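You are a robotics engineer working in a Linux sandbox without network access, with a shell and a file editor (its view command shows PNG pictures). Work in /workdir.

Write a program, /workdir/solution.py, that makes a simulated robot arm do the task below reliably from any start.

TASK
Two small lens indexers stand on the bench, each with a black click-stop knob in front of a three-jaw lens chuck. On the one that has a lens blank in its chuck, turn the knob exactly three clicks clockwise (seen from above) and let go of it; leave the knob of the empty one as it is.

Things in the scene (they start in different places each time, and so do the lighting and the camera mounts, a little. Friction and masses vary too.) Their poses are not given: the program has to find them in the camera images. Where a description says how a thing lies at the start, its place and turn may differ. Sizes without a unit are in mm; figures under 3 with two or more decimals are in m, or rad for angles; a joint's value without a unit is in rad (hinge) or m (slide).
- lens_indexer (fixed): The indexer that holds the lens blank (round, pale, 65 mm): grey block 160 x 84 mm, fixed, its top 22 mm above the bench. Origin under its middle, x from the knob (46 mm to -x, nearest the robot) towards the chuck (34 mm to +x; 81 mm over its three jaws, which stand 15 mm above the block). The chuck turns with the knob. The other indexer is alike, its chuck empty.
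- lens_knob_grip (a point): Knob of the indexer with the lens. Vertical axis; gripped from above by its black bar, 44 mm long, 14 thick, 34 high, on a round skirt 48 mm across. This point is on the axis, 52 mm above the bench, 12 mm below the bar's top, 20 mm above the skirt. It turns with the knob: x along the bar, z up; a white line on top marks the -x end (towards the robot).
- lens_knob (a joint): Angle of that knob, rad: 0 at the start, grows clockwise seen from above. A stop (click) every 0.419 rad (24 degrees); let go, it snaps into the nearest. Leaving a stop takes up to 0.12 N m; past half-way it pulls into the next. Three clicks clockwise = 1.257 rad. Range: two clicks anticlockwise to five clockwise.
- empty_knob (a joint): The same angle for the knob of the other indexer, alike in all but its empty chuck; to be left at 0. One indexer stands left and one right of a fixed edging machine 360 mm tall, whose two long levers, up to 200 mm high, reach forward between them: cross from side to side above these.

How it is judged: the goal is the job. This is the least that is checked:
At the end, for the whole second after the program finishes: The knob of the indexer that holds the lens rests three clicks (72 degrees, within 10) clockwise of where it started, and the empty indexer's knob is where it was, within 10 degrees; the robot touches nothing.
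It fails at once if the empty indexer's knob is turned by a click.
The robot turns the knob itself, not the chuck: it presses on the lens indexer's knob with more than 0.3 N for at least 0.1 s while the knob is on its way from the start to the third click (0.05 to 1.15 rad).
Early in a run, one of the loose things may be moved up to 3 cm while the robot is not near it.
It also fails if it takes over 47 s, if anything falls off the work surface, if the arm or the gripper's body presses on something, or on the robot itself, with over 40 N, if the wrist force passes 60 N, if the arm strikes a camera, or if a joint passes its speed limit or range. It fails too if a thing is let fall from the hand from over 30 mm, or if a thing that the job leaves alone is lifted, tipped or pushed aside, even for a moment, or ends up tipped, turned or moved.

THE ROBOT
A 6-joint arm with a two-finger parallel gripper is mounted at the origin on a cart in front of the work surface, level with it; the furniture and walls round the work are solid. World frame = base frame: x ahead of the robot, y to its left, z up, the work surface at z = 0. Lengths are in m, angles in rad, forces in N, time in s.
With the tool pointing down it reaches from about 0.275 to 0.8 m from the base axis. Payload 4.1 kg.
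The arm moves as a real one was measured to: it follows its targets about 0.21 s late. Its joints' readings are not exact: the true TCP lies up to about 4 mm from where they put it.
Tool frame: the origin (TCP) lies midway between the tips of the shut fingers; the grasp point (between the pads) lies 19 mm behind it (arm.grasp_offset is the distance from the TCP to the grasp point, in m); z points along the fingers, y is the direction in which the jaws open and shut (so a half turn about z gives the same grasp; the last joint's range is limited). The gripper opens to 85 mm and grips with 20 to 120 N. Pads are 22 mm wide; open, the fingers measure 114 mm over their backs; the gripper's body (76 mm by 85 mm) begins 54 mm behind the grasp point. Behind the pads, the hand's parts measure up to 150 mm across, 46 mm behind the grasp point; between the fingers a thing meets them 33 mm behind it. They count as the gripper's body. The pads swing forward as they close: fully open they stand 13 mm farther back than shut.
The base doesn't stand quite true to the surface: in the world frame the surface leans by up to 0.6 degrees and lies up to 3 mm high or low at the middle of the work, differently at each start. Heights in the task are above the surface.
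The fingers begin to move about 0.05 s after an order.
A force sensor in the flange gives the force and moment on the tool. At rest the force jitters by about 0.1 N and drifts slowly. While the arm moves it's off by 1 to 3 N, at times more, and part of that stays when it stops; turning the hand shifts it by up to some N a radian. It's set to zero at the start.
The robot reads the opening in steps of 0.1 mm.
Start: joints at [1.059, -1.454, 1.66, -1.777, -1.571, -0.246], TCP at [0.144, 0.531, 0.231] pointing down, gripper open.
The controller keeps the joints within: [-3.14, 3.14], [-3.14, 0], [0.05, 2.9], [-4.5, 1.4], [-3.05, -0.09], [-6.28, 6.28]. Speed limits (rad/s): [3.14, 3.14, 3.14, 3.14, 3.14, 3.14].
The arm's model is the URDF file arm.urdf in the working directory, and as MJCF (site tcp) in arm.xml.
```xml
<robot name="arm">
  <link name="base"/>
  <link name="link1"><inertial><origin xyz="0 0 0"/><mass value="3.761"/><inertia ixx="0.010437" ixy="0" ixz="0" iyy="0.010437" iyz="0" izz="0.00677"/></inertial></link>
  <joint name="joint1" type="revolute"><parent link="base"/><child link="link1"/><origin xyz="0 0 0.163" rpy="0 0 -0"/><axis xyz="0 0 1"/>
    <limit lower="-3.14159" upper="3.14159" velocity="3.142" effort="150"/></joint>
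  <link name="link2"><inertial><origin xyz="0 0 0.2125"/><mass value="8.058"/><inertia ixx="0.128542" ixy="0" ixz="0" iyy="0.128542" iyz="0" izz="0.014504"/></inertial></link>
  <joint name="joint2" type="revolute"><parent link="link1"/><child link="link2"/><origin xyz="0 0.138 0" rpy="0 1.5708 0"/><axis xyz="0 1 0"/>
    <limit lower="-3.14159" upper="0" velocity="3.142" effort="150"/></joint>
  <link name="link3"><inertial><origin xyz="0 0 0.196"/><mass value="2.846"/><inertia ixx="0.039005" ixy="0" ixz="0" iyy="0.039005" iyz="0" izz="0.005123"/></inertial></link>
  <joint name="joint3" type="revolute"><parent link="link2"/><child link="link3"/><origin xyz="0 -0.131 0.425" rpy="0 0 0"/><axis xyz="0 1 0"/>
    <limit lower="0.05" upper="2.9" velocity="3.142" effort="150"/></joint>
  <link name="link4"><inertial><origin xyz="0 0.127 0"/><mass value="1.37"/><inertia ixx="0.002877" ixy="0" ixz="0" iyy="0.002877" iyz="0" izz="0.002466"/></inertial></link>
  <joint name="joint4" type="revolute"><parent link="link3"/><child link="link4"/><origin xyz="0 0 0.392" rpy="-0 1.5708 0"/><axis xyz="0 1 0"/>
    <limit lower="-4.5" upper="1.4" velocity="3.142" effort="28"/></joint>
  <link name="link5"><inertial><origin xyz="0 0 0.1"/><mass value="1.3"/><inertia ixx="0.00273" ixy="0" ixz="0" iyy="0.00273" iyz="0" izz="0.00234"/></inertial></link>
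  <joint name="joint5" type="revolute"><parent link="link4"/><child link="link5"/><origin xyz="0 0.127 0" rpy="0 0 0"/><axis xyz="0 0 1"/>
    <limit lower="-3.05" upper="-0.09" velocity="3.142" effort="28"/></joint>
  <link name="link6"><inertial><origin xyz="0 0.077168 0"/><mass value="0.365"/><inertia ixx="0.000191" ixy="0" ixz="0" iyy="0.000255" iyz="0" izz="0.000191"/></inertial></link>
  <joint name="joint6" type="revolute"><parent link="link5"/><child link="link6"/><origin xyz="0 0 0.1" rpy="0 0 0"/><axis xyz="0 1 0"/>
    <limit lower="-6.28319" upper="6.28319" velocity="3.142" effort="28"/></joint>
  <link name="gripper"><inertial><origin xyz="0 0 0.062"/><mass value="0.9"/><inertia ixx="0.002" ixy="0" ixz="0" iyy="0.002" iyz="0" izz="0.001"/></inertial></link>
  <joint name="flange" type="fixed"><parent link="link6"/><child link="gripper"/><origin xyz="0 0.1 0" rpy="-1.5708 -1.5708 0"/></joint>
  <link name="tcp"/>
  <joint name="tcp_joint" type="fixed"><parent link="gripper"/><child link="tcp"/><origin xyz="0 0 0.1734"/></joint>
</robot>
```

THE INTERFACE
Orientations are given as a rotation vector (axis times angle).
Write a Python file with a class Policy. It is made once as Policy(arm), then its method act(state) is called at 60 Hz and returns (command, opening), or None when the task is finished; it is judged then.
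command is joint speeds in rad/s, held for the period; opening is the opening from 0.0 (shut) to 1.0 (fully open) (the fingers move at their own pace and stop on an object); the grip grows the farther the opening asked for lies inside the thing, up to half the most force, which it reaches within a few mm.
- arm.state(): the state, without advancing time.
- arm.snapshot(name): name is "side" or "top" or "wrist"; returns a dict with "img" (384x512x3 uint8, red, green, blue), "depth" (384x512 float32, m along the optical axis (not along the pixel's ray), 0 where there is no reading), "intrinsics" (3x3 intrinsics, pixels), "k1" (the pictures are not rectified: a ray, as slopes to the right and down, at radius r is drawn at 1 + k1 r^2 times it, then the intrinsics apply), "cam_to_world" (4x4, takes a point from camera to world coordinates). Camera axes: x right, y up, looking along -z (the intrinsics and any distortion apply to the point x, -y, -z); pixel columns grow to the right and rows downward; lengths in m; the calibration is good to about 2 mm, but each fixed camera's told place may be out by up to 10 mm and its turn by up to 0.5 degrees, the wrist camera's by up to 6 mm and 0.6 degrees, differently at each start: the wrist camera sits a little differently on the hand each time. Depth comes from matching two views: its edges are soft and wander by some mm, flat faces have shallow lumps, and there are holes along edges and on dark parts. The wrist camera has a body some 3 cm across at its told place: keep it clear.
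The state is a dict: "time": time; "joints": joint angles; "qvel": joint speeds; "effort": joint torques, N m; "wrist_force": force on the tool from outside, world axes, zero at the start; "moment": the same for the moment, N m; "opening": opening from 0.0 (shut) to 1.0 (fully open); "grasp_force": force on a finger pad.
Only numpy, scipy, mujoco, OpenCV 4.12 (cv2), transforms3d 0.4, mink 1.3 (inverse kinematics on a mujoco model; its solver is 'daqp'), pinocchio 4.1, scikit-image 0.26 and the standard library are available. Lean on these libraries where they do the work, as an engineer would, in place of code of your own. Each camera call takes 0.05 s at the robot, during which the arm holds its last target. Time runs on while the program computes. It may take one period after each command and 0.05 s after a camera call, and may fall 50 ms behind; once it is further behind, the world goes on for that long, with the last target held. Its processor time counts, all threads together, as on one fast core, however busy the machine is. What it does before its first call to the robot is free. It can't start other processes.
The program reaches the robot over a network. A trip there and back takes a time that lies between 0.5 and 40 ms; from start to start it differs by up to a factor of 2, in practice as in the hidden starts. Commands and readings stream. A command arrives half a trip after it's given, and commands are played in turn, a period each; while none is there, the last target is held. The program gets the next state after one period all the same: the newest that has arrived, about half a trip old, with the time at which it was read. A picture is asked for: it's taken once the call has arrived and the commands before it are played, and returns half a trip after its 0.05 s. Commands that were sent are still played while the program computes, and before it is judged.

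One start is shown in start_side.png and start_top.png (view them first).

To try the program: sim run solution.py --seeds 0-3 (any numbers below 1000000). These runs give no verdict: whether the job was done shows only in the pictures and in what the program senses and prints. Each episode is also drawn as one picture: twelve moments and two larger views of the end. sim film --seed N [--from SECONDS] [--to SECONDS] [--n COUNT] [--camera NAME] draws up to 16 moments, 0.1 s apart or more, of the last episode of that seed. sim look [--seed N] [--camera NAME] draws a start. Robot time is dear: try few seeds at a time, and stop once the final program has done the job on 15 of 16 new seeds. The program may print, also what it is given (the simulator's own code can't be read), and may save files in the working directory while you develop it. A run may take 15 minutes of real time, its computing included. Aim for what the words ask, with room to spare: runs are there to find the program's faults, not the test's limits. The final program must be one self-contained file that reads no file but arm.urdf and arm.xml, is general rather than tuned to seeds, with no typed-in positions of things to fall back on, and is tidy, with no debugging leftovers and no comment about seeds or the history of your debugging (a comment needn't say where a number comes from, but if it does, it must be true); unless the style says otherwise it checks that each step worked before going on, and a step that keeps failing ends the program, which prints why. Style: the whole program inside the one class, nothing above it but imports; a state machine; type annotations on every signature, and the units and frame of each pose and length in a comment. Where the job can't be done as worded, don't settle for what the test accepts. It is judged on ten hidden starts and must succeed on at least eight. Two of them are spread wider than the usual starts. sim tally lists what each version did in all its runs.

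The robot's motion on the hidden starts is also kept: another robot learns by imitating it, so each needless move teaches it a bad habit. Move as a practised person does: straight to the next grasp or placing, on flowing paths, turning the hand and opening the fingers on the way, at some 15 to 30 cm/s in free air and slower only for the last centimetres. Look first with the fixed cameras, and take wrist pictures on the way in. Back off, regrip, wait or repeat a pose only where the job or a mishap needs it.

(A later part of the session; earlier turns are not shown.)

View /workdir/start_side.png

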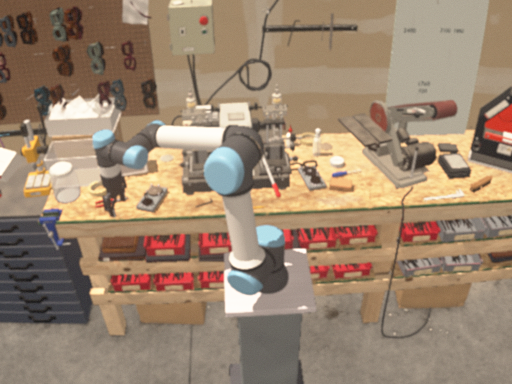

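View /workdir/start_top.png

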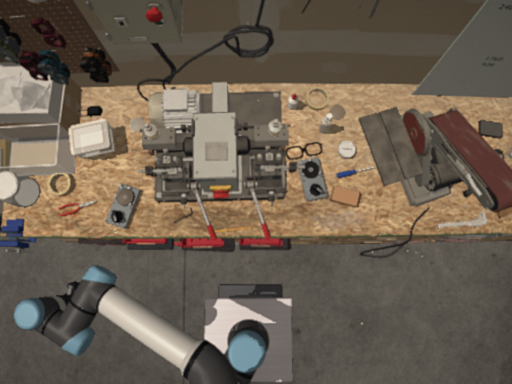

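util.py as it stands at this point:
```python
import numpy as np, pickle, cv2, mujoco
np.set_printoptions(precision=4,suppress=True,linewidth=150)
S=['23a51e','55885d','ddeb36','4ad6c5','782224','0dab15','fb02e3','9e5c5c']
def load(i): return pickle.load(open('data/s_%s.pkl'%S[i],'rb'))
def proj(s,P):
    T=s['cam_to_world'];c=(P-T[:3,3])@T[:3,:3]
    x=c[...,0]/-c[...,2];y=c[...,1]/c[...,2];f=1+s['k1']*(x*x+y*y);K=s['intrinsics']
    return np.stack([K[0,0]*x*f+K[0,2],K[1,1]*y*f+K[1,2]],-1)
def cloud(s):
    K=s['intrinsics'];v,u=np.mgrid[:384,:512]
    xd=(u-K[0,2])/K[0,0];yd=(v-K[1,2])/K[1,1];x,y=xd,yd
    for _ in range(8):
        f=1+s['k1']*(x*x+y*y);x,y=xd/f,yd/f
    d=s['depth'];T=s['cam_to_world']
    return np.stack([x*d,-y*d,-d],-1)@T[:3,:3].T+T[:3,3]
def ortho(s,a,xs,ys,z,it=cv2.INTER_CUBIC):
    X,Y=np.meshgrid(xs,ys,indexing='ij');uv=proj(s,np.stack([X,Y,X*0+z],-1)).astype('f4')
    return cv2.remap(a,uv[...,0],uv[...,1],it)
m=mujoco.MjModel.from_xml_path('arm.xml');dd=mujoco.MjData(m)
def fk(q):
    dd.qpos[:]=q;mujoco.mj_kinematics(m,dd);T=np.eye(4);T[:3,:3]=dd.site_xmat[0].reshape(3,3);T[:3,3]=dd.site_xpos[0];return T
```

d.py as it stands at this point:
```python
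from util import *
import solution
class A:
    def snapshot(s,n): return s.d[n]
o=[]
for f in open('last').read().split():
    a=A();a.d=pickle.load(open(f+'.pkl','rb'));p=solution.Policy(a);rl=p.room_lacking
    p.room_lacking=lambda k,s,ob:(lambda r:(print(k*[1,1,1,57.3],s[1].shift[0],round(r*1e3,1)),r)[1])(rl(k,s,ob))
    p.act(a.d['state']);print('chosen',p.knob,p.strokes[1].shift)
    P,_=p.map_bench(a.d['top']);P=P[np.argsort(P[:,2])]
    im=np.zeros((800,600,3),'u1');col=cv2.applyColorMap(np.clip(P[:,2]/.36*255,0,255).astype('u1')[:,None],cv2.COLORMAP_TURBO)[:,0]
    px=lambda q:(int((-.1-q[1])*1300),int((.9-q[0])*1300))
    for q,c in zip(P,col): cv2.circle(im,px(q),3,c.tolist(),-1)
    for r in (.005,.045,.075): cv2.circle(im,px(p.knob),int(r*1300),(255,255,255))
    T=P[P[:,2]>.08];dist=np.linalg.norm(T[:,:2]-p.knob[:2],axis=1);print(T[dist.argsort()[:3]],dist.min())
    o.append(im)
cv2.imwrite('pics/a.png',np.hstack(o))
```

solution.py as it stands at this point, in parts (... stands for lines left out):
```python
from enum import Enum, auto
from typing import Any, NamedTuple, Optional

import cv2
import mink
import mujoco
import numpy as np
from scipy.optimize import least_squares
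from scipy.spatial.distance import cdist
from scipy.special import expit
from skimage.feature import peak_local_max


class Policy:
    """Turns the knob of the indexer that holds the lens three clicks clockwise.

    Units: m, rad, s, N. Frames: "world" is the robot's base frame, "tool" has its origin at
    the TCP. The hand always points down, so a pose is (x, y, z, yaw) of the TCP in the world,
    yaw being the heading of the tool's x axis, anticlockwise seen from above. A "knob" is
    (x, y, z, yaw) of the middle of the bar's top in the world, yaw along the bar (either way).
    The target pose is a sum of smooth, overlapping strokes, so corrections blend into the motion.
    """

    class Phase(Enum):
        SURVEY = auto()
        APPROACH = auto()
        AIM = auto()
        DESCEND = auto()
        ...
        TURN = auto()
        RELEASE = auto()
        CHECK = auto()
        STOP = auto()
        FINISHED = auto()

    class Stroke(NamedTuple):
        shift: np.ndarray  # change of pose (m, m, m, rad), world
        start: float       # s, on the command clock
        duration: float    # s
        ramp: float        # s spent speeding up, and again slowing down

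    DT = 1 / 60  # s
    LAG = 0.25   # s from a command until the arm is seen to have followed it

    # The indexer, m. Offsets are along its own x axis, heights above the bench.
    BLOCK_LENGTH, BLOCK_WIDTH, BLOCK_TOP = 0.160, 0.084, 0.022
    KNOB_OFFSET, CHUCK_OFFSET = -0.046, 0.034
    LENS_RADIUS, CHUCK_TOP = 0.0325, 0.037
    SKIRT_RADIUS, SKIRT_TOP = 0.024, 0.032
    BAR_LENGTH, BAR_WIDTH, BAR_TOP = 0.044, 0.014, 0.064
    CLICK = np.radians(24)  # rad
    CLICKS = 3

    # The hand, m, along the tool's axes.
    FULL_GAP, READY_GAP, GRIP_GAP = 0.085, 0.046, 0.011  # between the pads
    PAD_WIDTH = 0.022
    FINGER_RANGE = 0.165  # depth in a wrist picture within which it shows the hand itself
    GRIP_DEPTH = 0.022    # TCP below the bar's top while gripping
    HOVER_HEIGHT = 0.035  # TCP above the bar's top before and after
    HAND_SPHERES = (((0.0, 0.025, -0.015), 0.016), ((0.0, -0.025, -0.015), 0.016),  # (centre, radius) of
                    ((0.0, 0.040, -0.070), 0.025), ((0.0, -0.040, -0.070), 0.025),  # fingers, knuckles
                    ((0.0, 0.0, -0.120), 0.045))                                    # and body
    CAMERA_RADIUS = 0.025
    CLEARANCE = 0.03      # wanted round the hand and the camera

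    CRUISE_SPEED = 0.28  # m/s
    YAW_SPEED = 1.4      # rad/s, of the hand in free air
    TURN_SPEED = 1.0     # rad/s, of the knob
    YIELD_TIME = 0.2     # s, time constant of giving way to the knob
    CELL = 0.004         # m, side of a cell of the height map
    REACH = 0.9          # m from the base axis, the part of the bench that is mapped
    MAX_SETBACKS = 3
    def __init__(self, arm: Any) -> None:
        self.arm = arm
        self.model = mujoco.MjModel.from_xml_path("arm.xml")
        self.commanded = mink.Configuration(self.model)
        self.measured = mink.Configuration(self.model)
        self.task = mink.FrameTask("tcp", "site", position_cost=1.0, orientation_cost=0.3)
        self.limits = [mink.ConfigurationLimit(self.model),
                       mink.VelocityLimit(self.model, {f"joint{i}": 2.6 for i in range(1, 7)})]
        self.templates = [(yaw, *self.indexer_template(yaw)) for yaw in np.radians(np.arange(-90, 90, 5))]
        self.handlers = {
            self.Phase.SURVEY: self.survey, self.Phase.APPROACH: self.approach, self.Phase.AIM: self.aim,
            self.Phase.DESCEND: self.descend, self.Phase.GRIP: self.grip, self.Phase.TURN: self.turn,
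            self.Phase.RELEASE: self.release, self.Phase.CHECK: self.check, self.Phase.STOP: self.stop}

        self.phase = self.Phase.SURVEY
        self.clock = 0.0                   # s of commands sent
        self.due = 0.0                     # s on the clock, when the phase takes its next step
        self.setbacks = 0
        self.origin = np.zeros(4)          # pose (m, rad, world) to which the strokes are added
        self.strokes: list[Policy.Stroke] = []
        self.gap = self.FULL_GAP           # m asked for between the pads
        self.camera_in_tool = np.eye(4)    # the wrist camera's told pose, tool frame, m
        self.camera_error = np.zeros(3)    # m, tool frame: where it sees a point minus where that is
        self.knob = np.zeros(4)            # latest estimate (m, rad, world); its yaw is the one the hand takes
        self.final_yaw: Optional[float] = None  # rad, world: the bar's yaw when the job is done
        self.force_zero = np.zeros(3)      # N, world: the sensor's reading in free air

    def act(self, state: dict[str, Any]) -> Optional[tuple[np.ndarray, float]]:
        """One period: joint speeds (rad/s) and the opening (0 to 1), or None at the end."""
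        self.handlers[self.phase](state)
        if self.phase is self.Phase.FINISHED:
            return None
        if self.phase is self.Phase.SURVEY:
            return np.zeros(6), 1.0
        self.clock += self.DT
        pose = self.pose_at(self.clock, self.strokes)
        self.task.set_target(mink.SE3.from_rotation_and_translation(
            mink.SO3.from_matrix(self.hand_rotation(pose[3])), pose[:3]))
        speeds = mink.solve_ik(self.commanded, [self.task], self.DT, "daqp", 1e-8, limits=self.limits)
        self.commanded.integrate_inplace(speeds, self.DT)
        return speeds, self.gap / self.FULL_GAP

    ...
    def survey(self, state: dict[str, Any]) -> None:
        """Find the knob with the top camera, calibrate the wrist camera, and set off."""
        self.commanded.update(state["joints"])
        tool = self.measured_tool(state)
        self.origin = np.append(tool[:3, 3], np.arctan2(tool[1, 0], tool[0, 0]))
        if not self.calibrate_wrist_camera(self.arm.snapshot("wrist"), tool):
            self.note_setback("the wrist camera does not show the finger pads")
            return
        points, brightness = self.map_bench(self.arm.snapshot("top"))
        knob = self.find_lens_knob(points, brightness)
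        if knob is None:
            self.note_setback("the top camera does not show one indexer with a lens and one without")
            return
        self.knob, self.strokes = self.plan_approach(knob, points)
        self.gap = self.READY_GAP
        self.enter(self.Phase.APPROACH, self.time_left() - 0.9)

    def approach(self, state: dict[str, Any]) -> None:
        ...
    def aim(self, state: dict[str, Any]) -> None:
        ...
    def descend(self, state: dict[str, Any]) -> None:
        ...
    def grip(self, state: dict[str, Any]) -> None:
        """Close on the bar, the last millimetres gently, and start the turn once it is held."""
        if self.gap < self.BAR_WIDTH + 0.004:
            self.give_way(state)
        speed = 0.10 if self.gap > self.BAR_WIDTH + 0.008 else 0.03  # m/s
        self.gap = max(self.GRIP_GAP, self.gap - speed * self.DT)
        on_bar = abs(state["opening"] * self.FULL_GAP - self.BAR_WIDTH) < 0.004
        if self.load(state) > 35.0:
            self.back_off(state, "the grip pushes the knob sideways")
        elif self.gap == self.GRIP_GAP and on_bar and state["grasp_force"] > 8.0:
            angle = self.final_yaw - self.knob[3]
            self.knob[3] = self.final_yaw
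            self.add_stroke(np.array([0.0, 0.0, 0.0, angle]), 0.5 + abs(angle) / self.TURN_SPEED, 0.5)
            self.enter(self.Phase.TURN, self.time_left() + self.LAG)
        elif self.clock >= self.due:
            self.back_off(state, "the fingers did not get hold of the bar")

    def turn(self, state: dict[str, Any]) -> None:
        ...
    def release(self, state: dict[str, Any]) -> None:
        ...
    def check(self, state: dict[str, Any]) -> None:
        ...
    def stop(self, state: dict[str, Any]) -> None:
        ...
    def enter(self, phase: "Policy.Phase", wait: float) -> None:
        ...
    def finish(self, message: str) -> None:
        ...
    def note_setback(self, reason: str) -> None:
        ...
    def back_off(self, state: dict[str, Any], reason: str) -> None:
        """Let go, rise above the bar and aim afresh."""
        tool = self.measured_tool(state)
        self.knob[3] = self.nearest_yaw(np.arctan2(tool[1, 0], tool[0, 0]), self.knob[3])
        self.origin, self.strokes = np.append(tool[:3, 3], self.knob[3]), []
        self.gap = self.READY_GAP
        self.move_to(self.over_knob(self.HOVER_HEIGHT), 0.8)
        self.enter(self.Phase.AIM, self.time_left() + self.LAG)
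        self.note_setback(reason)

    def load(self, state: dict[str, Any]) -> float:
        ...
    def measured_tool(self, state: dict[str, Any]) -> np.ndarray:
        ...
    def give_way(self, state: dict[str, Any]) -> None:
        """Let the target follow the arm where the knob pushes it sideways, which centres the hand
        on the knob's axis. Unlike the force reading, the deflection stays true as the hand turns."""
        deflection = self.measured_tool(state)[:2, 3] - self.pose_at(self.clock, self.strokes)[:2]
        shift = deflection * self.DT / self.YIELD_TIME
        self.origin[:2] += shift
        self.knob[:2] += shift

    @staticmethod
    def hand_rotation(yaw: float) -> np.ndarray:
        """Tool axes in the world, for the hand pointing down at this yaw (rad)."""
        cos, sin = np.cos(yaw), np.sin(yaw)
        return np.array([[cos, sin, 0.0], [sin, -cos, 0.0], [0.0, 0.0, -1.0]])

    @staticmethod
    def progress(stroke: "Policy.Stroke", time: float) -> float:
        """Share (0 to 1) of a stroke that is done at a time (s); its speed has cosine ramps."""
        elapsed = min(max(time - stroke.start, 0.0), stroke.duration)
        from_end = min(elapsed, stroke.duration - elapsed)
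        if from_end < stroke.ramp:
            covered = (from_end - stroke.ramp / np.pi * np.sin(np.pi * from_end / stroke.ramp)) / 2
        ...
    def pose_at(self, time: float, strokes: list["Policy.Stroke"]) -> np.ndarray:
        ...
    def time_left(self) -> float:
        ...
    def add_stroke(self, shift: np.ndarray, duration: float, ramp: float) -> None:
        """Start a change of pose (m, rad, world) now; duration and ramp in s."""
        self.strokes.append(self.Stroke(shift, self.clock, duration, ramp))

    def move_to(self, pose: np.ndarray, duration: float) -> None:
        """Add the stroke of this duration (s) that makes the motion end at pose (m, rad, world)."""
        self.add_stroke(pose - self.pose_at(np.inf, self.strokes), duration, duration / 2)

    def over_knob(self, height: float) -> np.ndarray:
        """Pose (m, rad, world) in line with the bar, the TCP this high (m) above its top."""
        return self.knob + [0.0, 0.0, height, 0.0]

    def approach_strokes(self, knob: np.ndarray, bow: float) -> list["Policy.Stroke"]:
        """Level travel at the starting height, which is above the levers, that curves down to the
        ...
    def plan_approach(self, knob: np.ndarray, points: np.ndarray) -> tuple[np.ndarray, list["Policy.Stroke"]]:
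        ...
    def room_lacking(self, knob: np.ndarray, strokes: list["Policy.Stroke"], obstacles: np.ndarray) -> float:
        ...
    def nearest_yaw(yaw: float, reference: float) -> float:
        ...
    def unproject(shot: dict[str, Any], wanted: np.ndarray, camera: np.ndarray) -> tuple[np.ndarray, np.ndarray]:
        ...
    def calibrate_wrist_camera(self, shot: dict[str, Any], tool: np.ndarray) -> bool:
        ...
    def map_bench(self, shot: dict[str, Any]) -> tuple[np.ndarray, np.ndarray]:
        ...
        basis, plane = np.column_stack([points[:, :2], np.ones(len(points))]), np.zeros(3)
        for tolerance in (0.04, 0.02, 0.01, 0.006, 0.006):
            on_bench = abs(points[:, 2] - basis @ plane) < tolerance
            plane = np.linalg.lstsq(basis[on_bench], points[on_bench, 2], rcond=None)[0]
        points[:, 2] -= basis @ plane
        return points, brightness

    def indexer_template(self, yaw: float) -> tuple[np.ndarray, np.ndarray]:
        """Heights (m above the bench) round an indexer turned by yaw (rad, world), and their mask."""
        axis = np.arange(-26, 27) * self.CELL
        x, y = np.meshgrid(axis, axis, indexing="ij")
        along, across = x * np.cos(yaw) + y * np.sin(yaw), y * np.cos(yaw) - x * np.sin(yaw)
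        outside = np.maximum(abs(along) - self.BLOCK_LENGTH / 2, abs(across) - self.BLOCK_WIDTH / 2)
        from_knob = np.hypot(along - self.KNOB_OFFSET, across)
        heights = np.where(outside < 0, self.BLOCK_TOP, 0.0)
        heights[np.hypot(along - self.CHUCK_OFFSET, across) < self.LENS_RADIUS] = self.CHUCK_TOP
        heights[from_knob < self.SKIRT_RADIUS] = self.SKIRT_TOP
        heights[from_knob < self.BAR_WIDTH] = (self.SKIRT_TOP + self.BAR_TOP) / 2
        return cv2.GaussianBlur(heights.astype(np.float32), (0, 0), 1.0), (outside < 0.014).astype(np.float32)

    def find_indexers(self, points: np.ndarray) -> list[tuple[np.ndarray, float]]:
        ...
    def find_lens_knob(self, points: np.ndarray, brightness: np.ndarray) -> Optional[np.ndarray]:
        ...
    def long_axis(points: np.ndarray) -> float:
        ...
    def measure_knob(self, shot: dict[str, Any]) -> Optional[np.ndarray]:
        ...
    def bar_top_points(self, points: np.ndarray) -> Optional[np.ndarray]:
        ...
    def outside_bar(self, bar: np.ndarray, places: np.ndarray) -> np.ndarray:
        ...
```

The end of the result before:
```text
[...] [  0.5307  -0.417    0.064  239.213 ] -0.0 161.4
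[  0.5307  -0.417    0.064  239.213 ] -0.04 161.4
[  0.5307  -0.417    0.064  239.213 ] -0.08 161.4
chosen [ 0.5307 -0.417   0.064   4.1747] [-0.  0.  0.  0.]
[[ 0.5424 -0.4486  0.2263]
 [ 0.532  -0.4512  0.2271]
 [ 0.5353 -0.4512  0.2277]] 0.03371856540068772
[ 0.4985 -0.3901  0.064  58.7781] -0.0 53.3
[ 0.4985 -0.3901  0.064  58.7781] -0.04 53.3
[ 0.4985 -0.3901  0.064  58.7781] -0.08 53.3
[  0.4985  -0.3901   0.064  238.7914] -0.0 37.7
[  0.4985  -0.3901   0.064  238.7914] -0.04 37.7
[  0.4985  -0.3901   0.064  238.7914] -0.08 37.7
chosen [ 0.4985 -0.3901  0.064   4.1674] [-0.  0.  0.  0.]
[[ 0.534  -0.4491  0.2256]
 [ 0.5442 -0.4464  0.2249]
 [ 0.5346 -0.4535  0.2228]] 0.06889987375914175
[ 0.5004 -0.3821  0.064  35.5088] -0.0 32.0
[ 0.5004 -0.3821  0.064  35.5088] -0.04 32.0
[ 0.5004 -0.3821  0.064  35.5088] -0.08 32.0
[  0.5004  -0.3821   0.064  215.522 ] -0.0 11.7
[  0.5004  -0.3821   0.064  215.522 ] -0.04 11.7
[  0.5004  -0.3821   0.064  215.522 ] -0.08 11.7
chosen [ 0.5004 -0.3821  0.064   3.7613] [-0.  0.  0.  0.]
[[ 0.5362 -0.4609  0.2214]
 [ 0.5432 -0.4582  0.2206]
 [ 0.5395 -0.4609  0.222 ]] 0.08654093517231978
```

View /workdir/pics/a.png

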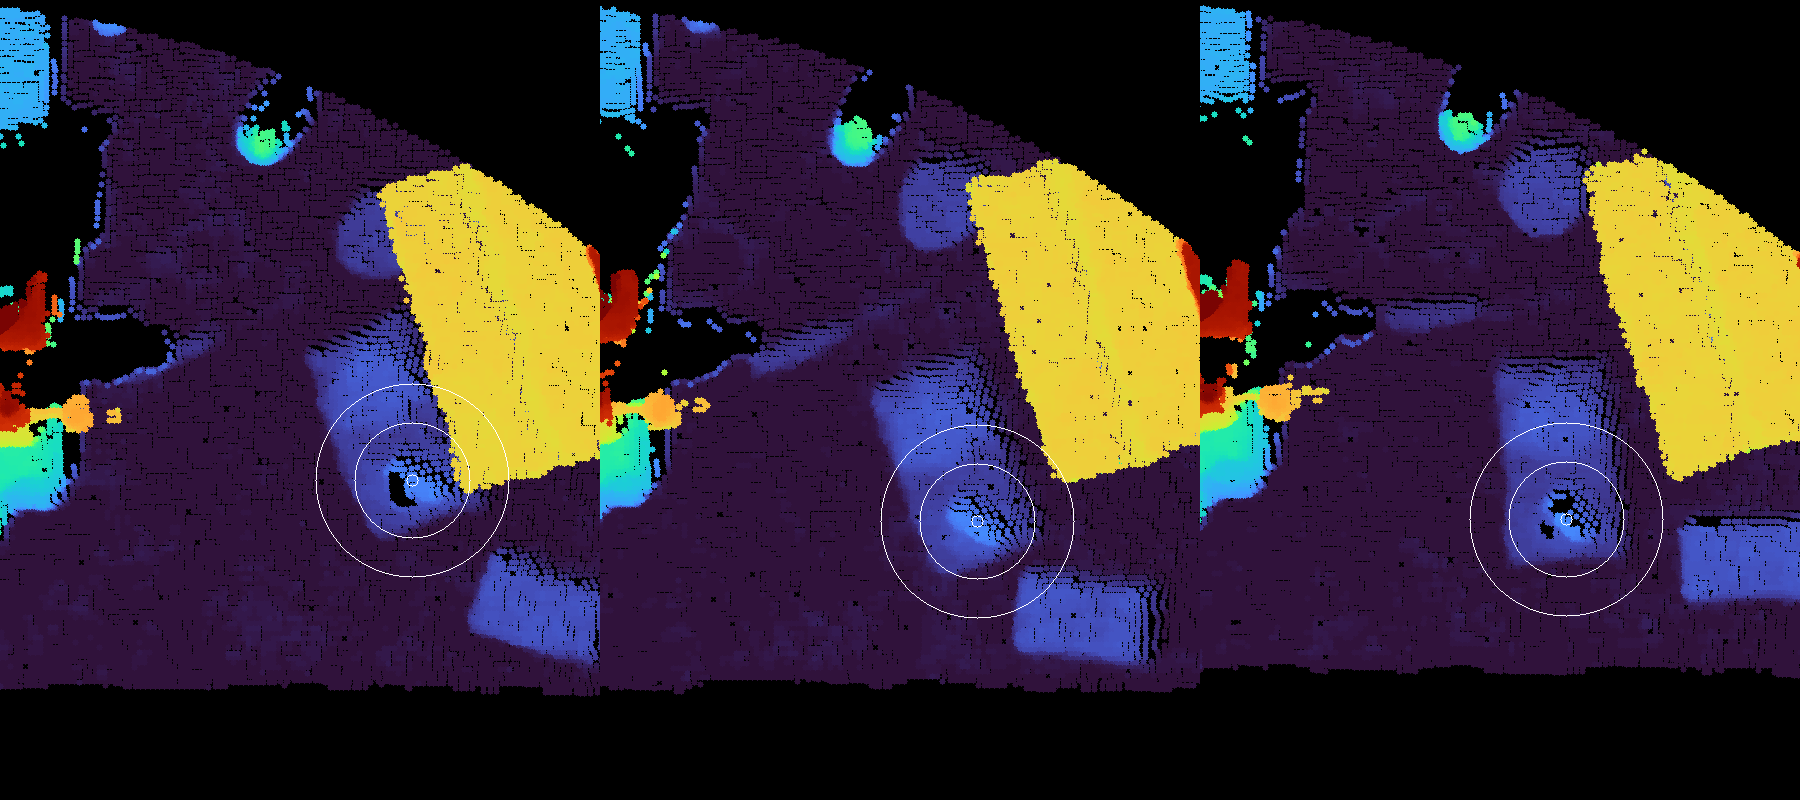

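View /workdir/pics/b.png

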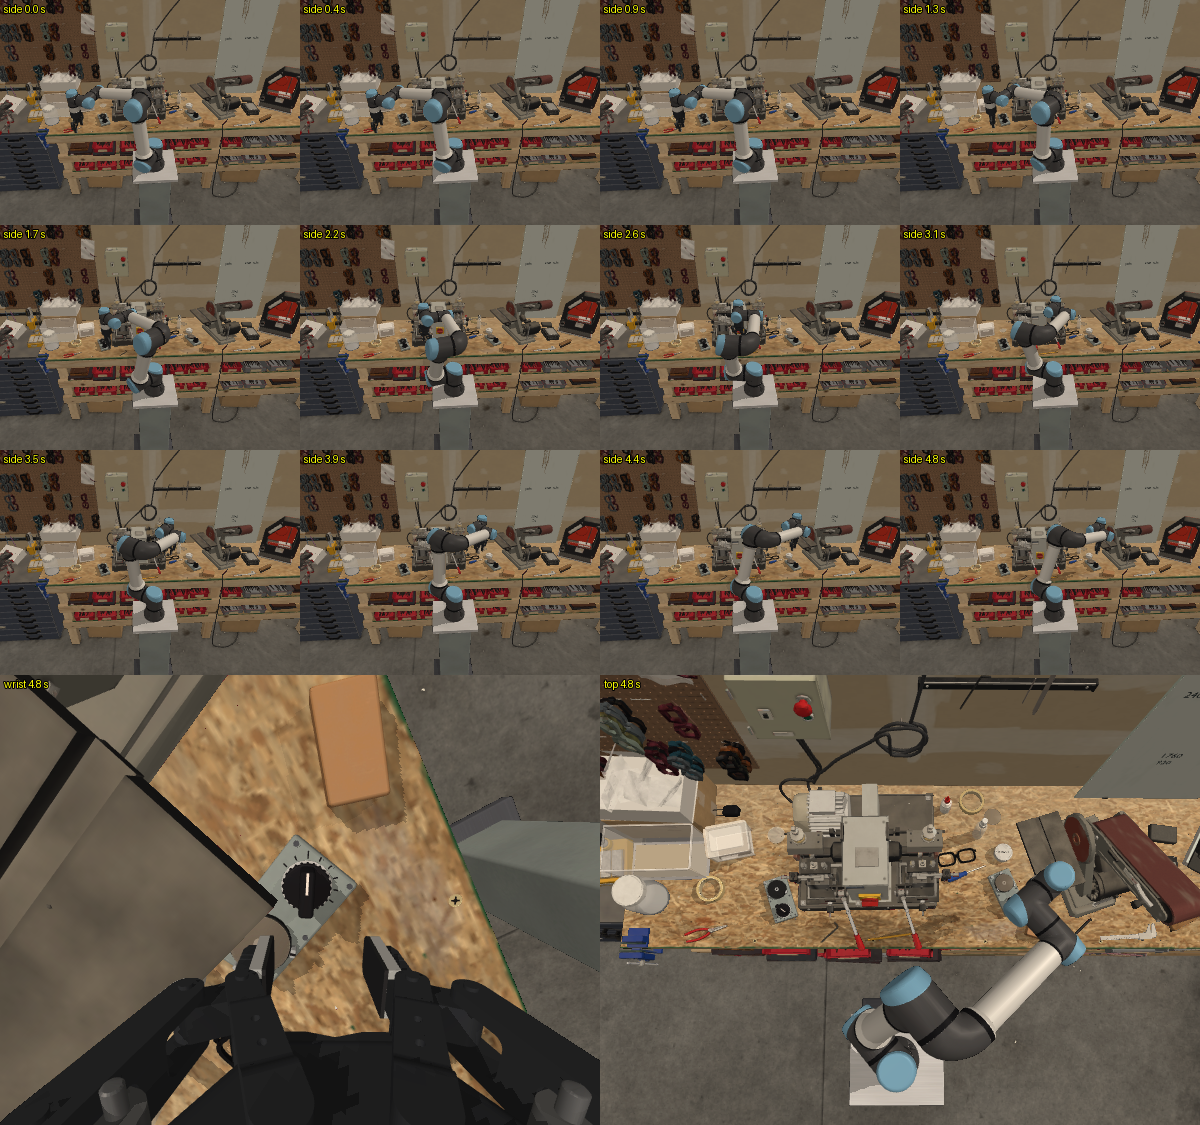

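```bash
cd /workdir; cp solution.py v9.py; python - <<'E'
s=open('solution.py').read()
def R(a,b):
    global s
    assert s.count(a)==1,a
    s=s.replace(a,b)
def cut(a,b,new):
    global s
    i=s.index(a);j=s.index(b,i);s=s[:i]+new+s[j:]
cut("    Units: m, rad","    The target pose is",'''    Units: m, rad, s, N. Frames: "world" is the robot's base frame, "tool" has its origin at
    the TCP. A "pose" is (x, y, z, yaw, lean_x, lean_y) of the TCP in the world: the hand points
    down, its x axis has the heading yaw (anticlockwise seen from above), and its wrist leans
    towards the world's x and y by the two last angles. A "knob" is (x, y, z, yaw) of the middle
    of the bar's top in the world, yaw along the bar (either way).
''')
R("from typing","from itertools import product\nfrom typing")
R("from scipy.special","from scipy.spatial.transform import Rotation\nfrom scipy.special")
R("(m, m, m, rad), world","(m, rad), world")
R("""    DT = 1 / 60""",'''    class Plan(NamedTuple):
        knob: np.ndarray   # m, rad, world, with the yaw at which it is gripped
        lean: np.ndarray   # rad, towards the world's x and y
        strokes: list["Policy.Stroke"]
        room: np.ndarray   # m, least distance of each part of the hand from the scene

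    DT = 1 / 60''')
cut("    HAND_SPHERES =","    CLEARANCE",'''    HAND_SPHERES = (((0.0, 0.025, -0.015), 0.016), ((0.0, -0.025, -0.015), 0.016),  # (centre, radius): fingers,
                    ((0.0, 0.040, -0.070), 0.025), ((0.0, -0.040, -0.070), 0.025),  # knuckles,
                    ((0.0, 0.0, -0.120), 0.045), ((0.0, 0.0, -0.190), 0.042))       # body and flange
    CAMERA_RADIUS = 0.025
''')
R("self.origin = np.zeros(4) ","self.origin = np.zeros(6) ")
R("        self.final_yaw: Opt","        self.lean = np.zeros(2)            # rad, world: how the hand leans at the knob\n        self.final_yaw: Opt")
R("mink.SO3.from_matrix(self.hand_rotation(pose[3]))","mink.SO3.from_matrix(self.hand_rotation(pose))")
R("np.append(tool[:3, 3], np.arctan2(tool[1, 0], tool[0, 0]))","np.array([*tool[:3, 3], np.arctan2(tool[1, 0], tool[0, 0]), 0.0, 0.0])")
R("""        self.knob, self.strokes = self.plan_approach(knob, points)
""","""        plan = self.plan_approach(knob, points)
        if plan.room.min() < -0.005:
            self.note_setback("there is no room for the hand at the knob")
            return
        self.knob, self.lean, self.strokes = plan.knob, plan.lean, plan.strokes
""")
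R("self.add_stroke(np.array([0.0, 0.0, 0.0, angle]), 0.5","self.add_stroke(np.array([0, 0, 0, angle, 0, 0]), 0.5")
R("np.append(tool[:3, 3], self.knob[3]), []","np.array([*tool[:3, 3], self.knob[3], *self.lean]), []")
R("""abs(state["opening"] * self.FULL_GAP - self.BAR_WIDTH) < 0.004""","""-0.004 < state["opening"] * self.FULL_GAP - self.BAR_WIDTH < 0.006""")
R("""[:2, 3] - self.pose_at(self.clock, self.strokes)[:2]""","""[:3, 3] - self.pose_at(self.clock, self.strokes)[:3]""")
R("""        self.origin[:2] += shift
        self.knob[:2] += shift""","""        self.origin[:3] += shift
        self.knob[:3] += shift""")
R("where the knob pushes it sideways, which","where the knob pushes it aside, which")
cut("    def hand_rotation(","    @staticmethod\n    def progress",'''    def hand_rotation(pose: np.ndarray) -> np.ndarray:
        """Tool axes in the world at a pose (m, rad, world)."""
        cos, sin = np.cos(pose[3]), np.sin(pose[3])
        upright = np.array([[cos, sin, 0.0], [sin, -cos, 0.0], [0.0, 0.0, -1.0]])
        return Rotation.from_rotvec([-pose[5], pose[4], 0.0]).as_matrix() @ upright

''')
cut("    def over_knob(","    @staticmethod\n    def nearest_yaw",'''    def pose_over(self, knob: np.ndarray, lean: np.ndarray, height: float) -> np.ndarray:
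        """Pose (m, rad, world) in line with a knob's bar (m, rad, world), the TCP this high (m) above
        its top. The hand leans (rad, world) about the middle of the part of the bar it grips."""
        return np.array([*(knob[:2] + lean * (height + self.GRIP_DEPTH / 2)), knob[2] + height, knob[3], *lean])

    def over_knob(self, height: float) -> np.ndarray:
        """Pose (m, rad, world) over the knob as last seen, the TCP this high (m) above its top."""
        return self.pose_over(self.knob, self.lean, height)

    def approach_strokes(self, knob: np.ndarray, lean: np.ndarray, bow: float) -> list["Policy.Stroke"]:
        """Level travel at the starting height, which is above the levers, that curves down to the
        hover pose over a knob (m, rad, world). The hand turns and takes its lean (rad, world) on
        the way, and the path bends out by bow (m) towards the robot."""
        aloft = self.pose_over(knob, lean, self.origin[2] - knob[2])
        across, down = aloft - self.origin, self.pose_over(knob, lean, self.HOVER_HEIGHT) - aloft
        aside = np.array([-bow, 0, 0, 0, 0, 0])
        ramp = 0.7  # s
        travel = ramp + max(np.linalg.norm(across[:2]) / self.CRUISE_SPEED, abs(across[3]) / self.YAW_SPEED, ramp)
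        return [self.Stroke(across, self.clock, travel, ramp),
                self.Stroke(aside, self.clock + 0.2 * travel, 0.5 * travel, 0.25 * travel),
                self.Stroke(-aside, self.clock + 0.7 * travel, 0.3 * travel, 0.15 * travel),
                self.Stroke(down, self.clock + travel - 0.8, 1.3, 0.6)]

    def plan_approach(self, knob: np.ndarray, points: np.ndarray) -> "Policy.Plan":
        """The straight way with the hand upright and turned least, unless a bowed path, the opposite
        grip or a lean gives room that is lacking. knob (m, rad) and points (m) are in the world."""
        tall = points[(points[:, 2] > 0.08) & (points[:, 0] < knob[0] + 0.15) & (abs(points[:, 1] - knob[1]) < 0.45)]
        obstacles = np.unique(np.round(tall / 0.01).astype(int), axis=0) * 0.01
        near = self.nearest_yaw(knob[3], self.origin[3])

        # Each choice is (charge, value); the charge is the room (m) it must gain to be worth making.
        yaws = [(0.0, near), (0.010, near - np.copysign(np.pi, near - self.origin[3]))]
        bows = [(0.0, 0.0), (0.004, 0.04), (0.008, 0.08)]
        leans = [(0.0, np.zeros(2))] + [(charge, angle * np.array([np.cos(heading), np.sin(heading)]))
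                                        for charge, angle in ((0.020, 0.1), (0.035, 0.2))
                                        for heading in np.arange(8) * np.pi / 4]
        options = sorted((tuple(zip(*choices)) for choices in product(yaws, bows, leans)),
                         key=lambda option: sum(option[0]))
        best_cost, best = np.inf, None
        for charges, (yaw, bow, lean) in options:
            if sum(charges) >= best_cost:
                break
            grasp = np.append(knob[:3], yaw)
            strokes = self.approach_strokes(grasp, lean, bow)
            room = self.hand_room(grasp, lean, strokes, obstacles)
            cost = sum(charges) + np.maximum(self.CLEARANCE - room, 0.0).sum()
            if cost < best_cost:
                best_cost, best = cost, self.Plan(grasp, lean, strokes, room)
        return best

    def hand_room(self, knob: np.ndarray, lean: np.ndarray, strokes: list["Policy.Stroke"],
                  obstacles: np.ndarray) -> np.ndarray:
        """Least distance (m) of each part of the hand from obstacles (m, world; solid below each
        point), on these strokes and while it turns this knob (m, rad, world) with this lean (rad)."""
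        end = strokes[-1].start + strokes[-1].duration
        poses = [self.pose_at(time, strokes) for time in np.linspace(self.clock + 1.0, end, 36)]
        poses += [self.pose_over(knob - [0, 0, 0, angle], lean, height)
                  for height in (self.HOVER_HEIGHT, -self.GRIP_DEPTH)
                  for angle in np.linspace(0.0, self.CLICKS * self.CLICK, 6)]
        places, rotations = np.array(poses)[:, :3], np.array([self.hand_rotation(pose) for pose in poses])
        room = []
        for centre, radius in (*self.HAND_SPHERES, (self.camera_in_tool[:3, 3], self.CAMERA_RADIUS)):
            track = places + rotations @ centre
            above = np.maximum(track[:, 2:] - obstacles[:, 2], 0.0)
            squares = cdist(track[:, :2], obstacles[:, :2], "sqeuclidean") + above ** 2
            room.append(np.sqrt(squares.min(initial=np.inf)) - radius)
        return np.array(room)

''')
R("    GRIP_DEPTH = 0.022 ","    GRIP_DEPTH = 0.020 ")
open('solution.py','w').write(s)
E
cat > d.py <<'E'
from util import *
import solution,time
class A:
    def snapshot(s,n): return s.d[n]
for f in open('last').read().split()+['data/s_'+x for x in S]:
    a=A();a.d=pickle.load(open(f+'.pkl','rb'));p=solution.Policy(a);pa=p.plan_approach
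    def w(k,P):
        t=time.process_time();r=pa(k,P);print(f,r.knob*[1,1,1,57.3],r.lean,r.strokes[1].shift[0],np.round(r.room*1e3),'%.2fs'%(time.process_time()-t));return r
    p.plan_approach=w;p.act(a.d['state'])
a.d=load(6)
p=solution.Policy(a);pa=p.plan_approach;p.act(a.d['state']);p.clock=0;p.commanded.update(a.d['state']['joints']);pts,_=p.map_bench(a.d['top'])
for kn in [(.5,-.22),(.55,-.24),(.6,-.33),(.6,-.27),(.5,.42),(.54,.42),(.56,.46),(.56,-.42)]:
  for yaw in (0,40,80): f=kn;w(np.array([*kn,.064,np.radians(yaw)]),pts)
E
OMP_NUM_THREADS=1 python d.py; awk 'length>120' solution.py
```

```text
data/s_9cd77a [ 0.5307 -0.417   0.064  59.1998] [0.  0.2] -0.0 [ -6.  35. -19.  48.  10.  27.  10.] 0.32s
Trying again: there is no room for the hand at the knob.
data/s_d30abb [ 0.4985 -0.3901  0.064  58.7781] [-0.0707  0.0707] -0.0 [27. 72.  9. 79. 33. 43. 28.] 0.26s
data/s_a6a8f1 [  0.5004  -0.3821   0.064  215.522 ] [0. 0.] -0.0 [83. 42. 81. 18. 38. 43. 61.] 0.05s
data/s_23a51e [ 0.4913 -0.296   0.064  10.1575] [0. 0.] -0.0 [103. 104. 101.  80. 100. 103.  58.] 0.01s
data/s_55885d [ 0.4384  0.3933  0.064  77.0456] [0. 0.] -0.0 [35. 77. 18. 83. 61. 91. 49.] 0.01s
data/s_ddeb36 [ 0.4609 -0.2292  0.064  45.1806] [0. 0.] -0.0 [ 97.  79. 102.  57.  90.  96.  41.] 0.01s
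data/s_4ad6c5 [ 0.4723  0.4112  0.064  45.5746] [0. 0.] -0.0 [45. 89. 30. 96. 71. 79. 32.] 0.01s
data/s_782224 [ 0.4872 -0.2815  0.064  17.6188] [0. 0.] -0.0 [100.  97. 102.  73.  93.  96.  49.] 0.01s
data/s_0dab15 [ 0.4525  0.4981  0.064  17.3868] [0. 0.] -0.0 [127. 160. 105. 159. 139. 147.  92.] 0.00s
data/s_fb02e3 [ 0.4561 -0.273   0.064  19.3332] [0. 0.] -0.0 [104. 107. 128.  88. 113. 116.  60.] 0.01s
data/s_9e5c5c [ 0.4565  0.4863  0.064  47.0882] [0. 0.] -0.0 [119. 161.  99. 167. 135. 142. 103.] 0.00s
(0.5, -0.22) [  0.5     -0.22     0.064  180.0133] [0. 0.] -0.0 [41. 82. 23. 89. 47. 50. 65.] 0.02s
(0.5, -0.22) [  0.5     -0.22     0.064  220.0162] [0. 0.] -0.0 [ 42.  70.  23.  63.  47.  50. 102.] 0.02s
(0.5, -0.22) [   0.5      -0.22      0.064  -100.0074] [0. 0.] -0.0 [44. 51. 31. 37. 47. 50. 74.] 0.02s
(0.55, -0.24) [ 0.55  -0.24   0.064  0.   ] [-0.0707 -0.0707] -0.0 [65. 24. 75.  5. 30. 40. 25.] 0.35s
(0.55, -0.24) [  0.55    -0.24     0.064  220.0162] [-0.0707 -0.0707] -0.0 [24. 53.  6. 55. 30. 40. 89.] 0.35s
(0.55, -0.24) [   0.55     -0.24      0.064  -100.0074] [-0.0707 -0.0707] -0.0 [35. 33. 27. 28. 30. 40. 65.] 0.16s
(0.6, -0.33) [  0.6     -0.33     0.064  180.0133] [0. 0.] -0.04 [46. 60. 48. 36. 53. 57. 54.] 0.02s
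(0.6, -0.33) [ 0.6    -0.33    0.064  40.0029] [0. 0.] -0.04 [58. 67. 34. 65. 53. 57. 27.] 0.01s
(0.6, -0.33) [ 0.6    -0.33    0.064  80.0059] [0. 0.] -0.04 [48. 81. 34. 66. 53. 57. 42.] 0.01s
(0.6, -0.27) [ 0.6   -0.27   0.064  0.   ] [0. 0.] -0.08 [60. 22. 66.  5. 26. 38. 35.] 0.27s
(0.6, -0.27) [  0.6     -0.27     0.064  220.0162] [0. 0.] -0.04 [28. 36.  5. 57. 26. 38. 52.] 0.26s
(0.6, -0.27) [   0.6      -0.27      0.064  -100.0074] [0. 0.] -0.08 [29. 27.  6. 38. 26. 38. 63.] 0.32s
(0.5, 0.42) [  0.5      0.42     0.064  180.0133] [0. 0.] -0.0 [ 74.  50.  63.  31.  54.  57. 125.] 0.01s
(0.5, 0.42) [  0.5      0.42     0.064  220.0162] [0. 0.] -0.0 [91. 50. 90. 31. 54. 57. 94.] 0.01s
(0.5, 0.42) [ 0.5     0.42    0.064  80.0059] [0. 0.] -0.0 [50. 84. 31. 86. 54. 57. 66.] 0.01s
(0.54, 0.42) [  0.54     0.42     0.064  180.0133] [0. 0.] -0.0 [52. 38. 45. 17. 31. 34. 92.] 0.04s
(0.54, 0.42) [ 0.54    0.42    0.064  40.0029] [0. 0.] -0.0 [35. 69. 11. 71. 31. 34. 24.] 0.06s
(0.54, 0.42) [ 0.54    0.42    0.064  80.0059] [0. 0.] -0.0 [35. 76. 11. 75. 31. 34. 71.] 0.02s
(0.56, 0.46) [0.56  0.46  0.064 0.   ] [0. 0.] -0.0 [60. 83. 42. 80. 62. 68. 22.] 0.01s
(0.56, 0.46) [ 0.56    0.46    0.064  40.0029] [0. 0.] -0.0 [ 58.  98.  38. 103.  62.  68.  68.] 0.01s
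(0.56, 0.46) [ 0.56    0.46    0.064  80.0059] [0. 0.] -0.0 [ 58.  98.  38. 102.  62.  68. 111.] 0.01s
(0.56, -0.42) [  0.56    -0.42     0.064  180.0133] [0.  0.2] -0.0 [ 13. -10.  11. -22.   1.  17.  44.] 0.31s
(0.56, -0.42) [  0.56    -0.42     0.064  220.0162] [-0.1414  0.1414] -0.0 [ 26. -11.  38. -24.   1.  14.  22.] 0.31s
(0.56, -0.42) [ 0.56   -0.42    0.064  80.0059] [0.  0.2] -0.0 [-11.  20. -21.  27.   1.  17.  23.] 0.32s
```

```bash
cd /workdir; python - <<'E'
s=open('solution.py').read()
def R(a,b):
    global s
    assert s.count(a)==1,a
    s=s.replace(a,b)
def cut(a,b,new):
    global s
    i=s.index(a);j=s.index(b,i);s=s[:i]+new+s[j:]
R("from scipy.spatial.distance import cdist","from scipy.spatial import KDTree")
R('''        points, brightness = self.map_bench(self.arm.snapshot("top"))
''','''        overview = self.arm.snapshot("top")
        points, brightness = self.map_bench(overview)
''')
R("self.plan_approach(knob, points)","self.plan_approach(knob, self.map_obstacles(overview, points, knob))")
R("def plan_approach(self, knob: np.ndarray, points: np.ndarray)","def plan_approach(self, knob: np.ndarray, obstacles: KDTree)")
R("knob (m, rad) and points (m) are in the world.","knob (m, rad) and obstacles (m) are in the world.")
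cut("        tall = points[(points","        near = self.nearest_yaw(knob[3]","")
R("obstacles: np.ndarray) -> np.ndarray:","obstacles: KDTree) -> np.ndarray:")
R("""from obstacles (m, world; solid below each
        point), on these strokes and while it turns""","""from obstacles (m, world) on these strokes
        and while it turns""")
cut("        room = []\n","    @staticmethod\n    def nearest_yaw",'''        spheres = (*self.HAND_SPHERES, (self.camera_in_tool[:3, 3], self.CAMERA_RADIUS))
        return np.array([obstacles.query(places + rotations @ centre, distance_upper_bound=0.1)[0].min() - radius
                         for centre, radius in spheres])

''')
R("""the way, and the path bends out by bow (m) towards the robot.\"\"\"
        aloft = self.pose_over(knob, lean, self.origin[2] - knob[2])
""","""the way, and comes down from the side it leans to. The path bends by bow (m) towards the robot.\"\"\"
        aloft = self.pose_over(knob, lean, self.origin[2] - knob[2])
        aloft[:2] += 0.25 * lean
""")
R("    def indexer_template(",'''    @staticmethod
    def map_obstacles(shot: dict[str, Any], points: np.ndarray, knob: np.ndarray) -> KDTree:
        """Solid places (m, world) on the way to a knob (m, rad, world): the tall points of a picture
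        (m, world), and the space below them unless the picture shows it to be empty."""
        step, lowest = 0.01, 0.08  # m
        tall = points[(points[:, 2] > lowest) & (points[:, 0] < knob[0] + 0.15) & (abs(points[:, 1] - knob[1]) < 0.45)]
        tops = np.unique(np.round(tall / step).astype(int), axis=0) * step
        below = (tops[:, None] - np.outer(np.arange(1, 30) * step, [0, 0, 1])).reshape(-1, 3)
        below = below[below[:, 2] > lowest]
        camera = shot["cam_to_world"]
        local = (below - camera[:3, 3]) @ camera[:3, :3] * [1, -1, -1]
        slopes = local[:, :2] / local[:, 2:]
        drawn = slopes * (1 + shot["k1"] * (slopes ** 2).sum(axis=1, keepdims=True))
        pixels = np.round(drawn @ shot["intrinsics"][:2, :2].T + shot["intrinsics"][:2, 2]).astype(int)
        columns, rows = np.clip(pixels, 0, np.array(shot["depth"].shape[::-1]) - 1).T
        empty = shot["depth"][rows, columns] > local[:, 2] + 0.04
        return KDTree(np.vstack([tops, below[~empty]]), balanced_tree=False)

    def indexer_template(''')
open('solution.py','w').write(s)
d=open('d.py').read().replace("w(np.array([*kn,.064,np.radians(yaw)]),pts)","k=np.array([*kn,.064,np.radians(yaw)]);w(k,p.map_obstacles(a.d['top'],pts,k))").replace("p.plan_approach=w;p.act(a.d['state'])","p.plan_approach=w;t=time.process_time();p.act(a.d['state']);print('   total %.2f'%(time.process_time()-t))")
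open('d.py','w').write(d)
E
OMP_NUM_THREADS=1 python d.py; awk 'length>120' solution.py
```

```text
data/s_9cd77a [ 0.5307 -0.417   0.064  59.1998] [0.  0.2] -0.0 [32. 76.  3. 70. 21. 27. 16.] 0.16s
   total 0.38
data/s_d30abb [ 0.4985 -0.3901  0.064  58.7781] [-0.0707  0.0707] -0.0 [55. inf 18. inf 38. 43. 31.] 0.06s
   total 0.28
data/s_a6a8f1 [  0.5004  -0.3821   0.064  215.522 ] [0. 0.] -0.0 [inf 53. inf 21. 38. 43. 64.] 0.01s
   total 0.23
data/s_23a51e [ 0.4913 -0.296   0.064  10.1575] [0. 0.] -0.0 [inf inf inf inf inf inf 58.] 0.00s
   total 0.21
data/s_55885d [ 0.4384  0.3933  0.064  77.0456] [0. 0.] -0.0 [39. 80. 18. inf inf inf 49.] 0.01s
   total 0.21
data/s_ddeb36 [ 0.4609 -0.2292  0.064  45.1806] [0. 0.] -0.0 [inf 80. inf 57. inf inf 41.] 0.00s
   total 0.22
data/s_4ad6c5 [ 0.4723  0.4112  0.064  45.5746] [0. 0.] -0.0 [48. inf 30. inf inf inf 32.] 0.00s
   total 0.21
data/s_782224 [ 0.4872 -0.2815  0.064  17.6188] [0. 0.] -0.0 [inf inf inf 75. inf inf 49.] 0.00s
   total 0.22
data/s_0dab15 [ 0.4525  0.4981  0.064  17.3868] [0. 0.] -0.0 [inf inf inf inf inf inf inf] 0.00s
   total 0.20
data/s_fb02e3 [ 0.4561 -0.273   0.064  19.3332] [0. 0.] -0.0 [inf inf inf inf inf inf 60.] 0.00s
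   total 0.22
data/s_9e5c5c [ 0.4565  0.4863  0.064  47.0882] [0. 0.] -0.0 [inf inf inf inf inf inf inf] 0.00s
   total 0.21
(0.5, -0.22) [  0.5     -0.22     0.064  180.0133] [0. 0.] -0.0 [45. inf 23. inf 47. 50. 65.] 0.01s
(0.5, -0.22) [  0.5     -0.22     0.064  220.0162] [0. 0.] -0.0 [45. 70. 23. 63. 47. 50. inf] 0.01s
(0.5, -0.22) [   0.5      -0.22      0.064  -100.0074] [0. 0.] -0.0 [48. 51. 31. 37. 47. 50. 74.] 0.01s
(0.55, -0.24) [ 0.55  -0.24   0.064  0.   ] [-0.0707 -0.0707] -0.0 [79. 40. inf 18. 31. 40. 25.] 0.12s
(0.55, -0.24) [  0.55    -0.24     0.064  220.0162] [-0.0707 -0.0707] -0.0 [42. 65. 19. 62. 31. 40. inf] 0.15s
(0.55, -0.24) [   0.55     -0.24      0.064  -100.0074] [-0.0707 -0.0707] -0.0 [53. 48. 34. 37. 31. 40. inf] 0.08s
(0.6, -0.33) [  0.6     -0.33     0.064  180.0133] [0. 0.] -0.04 [46. 69. 48. 36. 53. 57. 54.] 0.01s
(0.6, -0.33) [ 0.6    -0.33    0.064  40.0029] [0. 0.] -0.04 [62. 67. 37. 67. 53. 57. 28.] 0.01s
(0.6, -0.33) [ 0.6    -0.33    0.064  80.0059] [0. 0.] -0.04 [48. 81. 49. 68. 53. 57. 42.] 0.01s
(0.6, -0.27) [ 0.6   -0.27   0.064  0.   ] [-0.  -0.1] -0.04 [68. 43. 67. 22. 37. 56. 37.] 0.10s
(0.6, -0.27) [ 0.6    -0.27    0.064  40.0029] [-0.  -0.1] -0.04 [54. 45. 60. 22. 37. 56. 28.] 0.13s
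(0.6, -0.27) [   0.6      -0.27      0.064  -100.0074] [-0.  -0.1] -0.04 [45. 35. 23. 41. 37. 56. 43.] 0.20s
(0.5, 0.42) [  0.5      0.42     0.064  180.0133] [0. 0.] -0.0 [79. 53. 64. 31. 54. 57. inf] 0.01s
(0.5, 0.42) [  0.5      0.42     0.064  220.0162] [0. 0.] -0.0 [inf 53. inf 31. 54. 57. inf] 0.01s
(0.5, 0.42) [ 0.5     0.42    0.064  80.0059] [0. 0.] -0.0 [53. inf 31. inf 54. 57. 66.] 0.00s
(0.54, 0.42) [  0.54     0.42     0.064  180.0133] [0. 0.] -0.0 [55. 45. 45. 18. 31. 34. inf] 0.02s
(0.54, 0.42) [ 0.54    0.42    0.064  40.0029] [0. 0.] -0.0 [37. 72. 13. 71. 31. 34. 26.] 0.02s
(0.54, 0.42) [ 0.54    0.42    0.064  80.0059] [0. 0.] -0.0 [37. 81. 13. inf 31. 34. 71.] 0.01s
(0.56, 0.46) [0.56  0.46  0.064 0.   ] [0. 0.] -0.0 [63. inf 42. inf inf inf 24.] 0.00s
(0.56, 0.46) [ 0.56    0.46    0.064  40.0029] [0. 0.] -0.0 [60. inf 38. inf inf inf 68.] 0.00s
(0.56, 0.46) [ 0.56    0.46    0.064  80.0059] [0. 0.] -0.0 [60. inf 38. inf inf inf inf] 0.00s
(0.56, -0.42) [  0.56    -0.42     0.064  180.0133] [0.  0.2] -0.0 [52. 32. 39. -1. 12. 17. 52.] 0.20s
(0.56, -0.42) [  0.56    -0.42     0.064  220.0162] [-0.1414  0.1414] -0.0 [70. 30. 65. -5. 10. 14. 24.] 0.20s
(0.56, -0.42) [ 0.56   -0.42    0.064  80.0059] [0.  0.2] -0.0 [30. 66. -0. 56. 12. 17. 36.] 0.20s
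```

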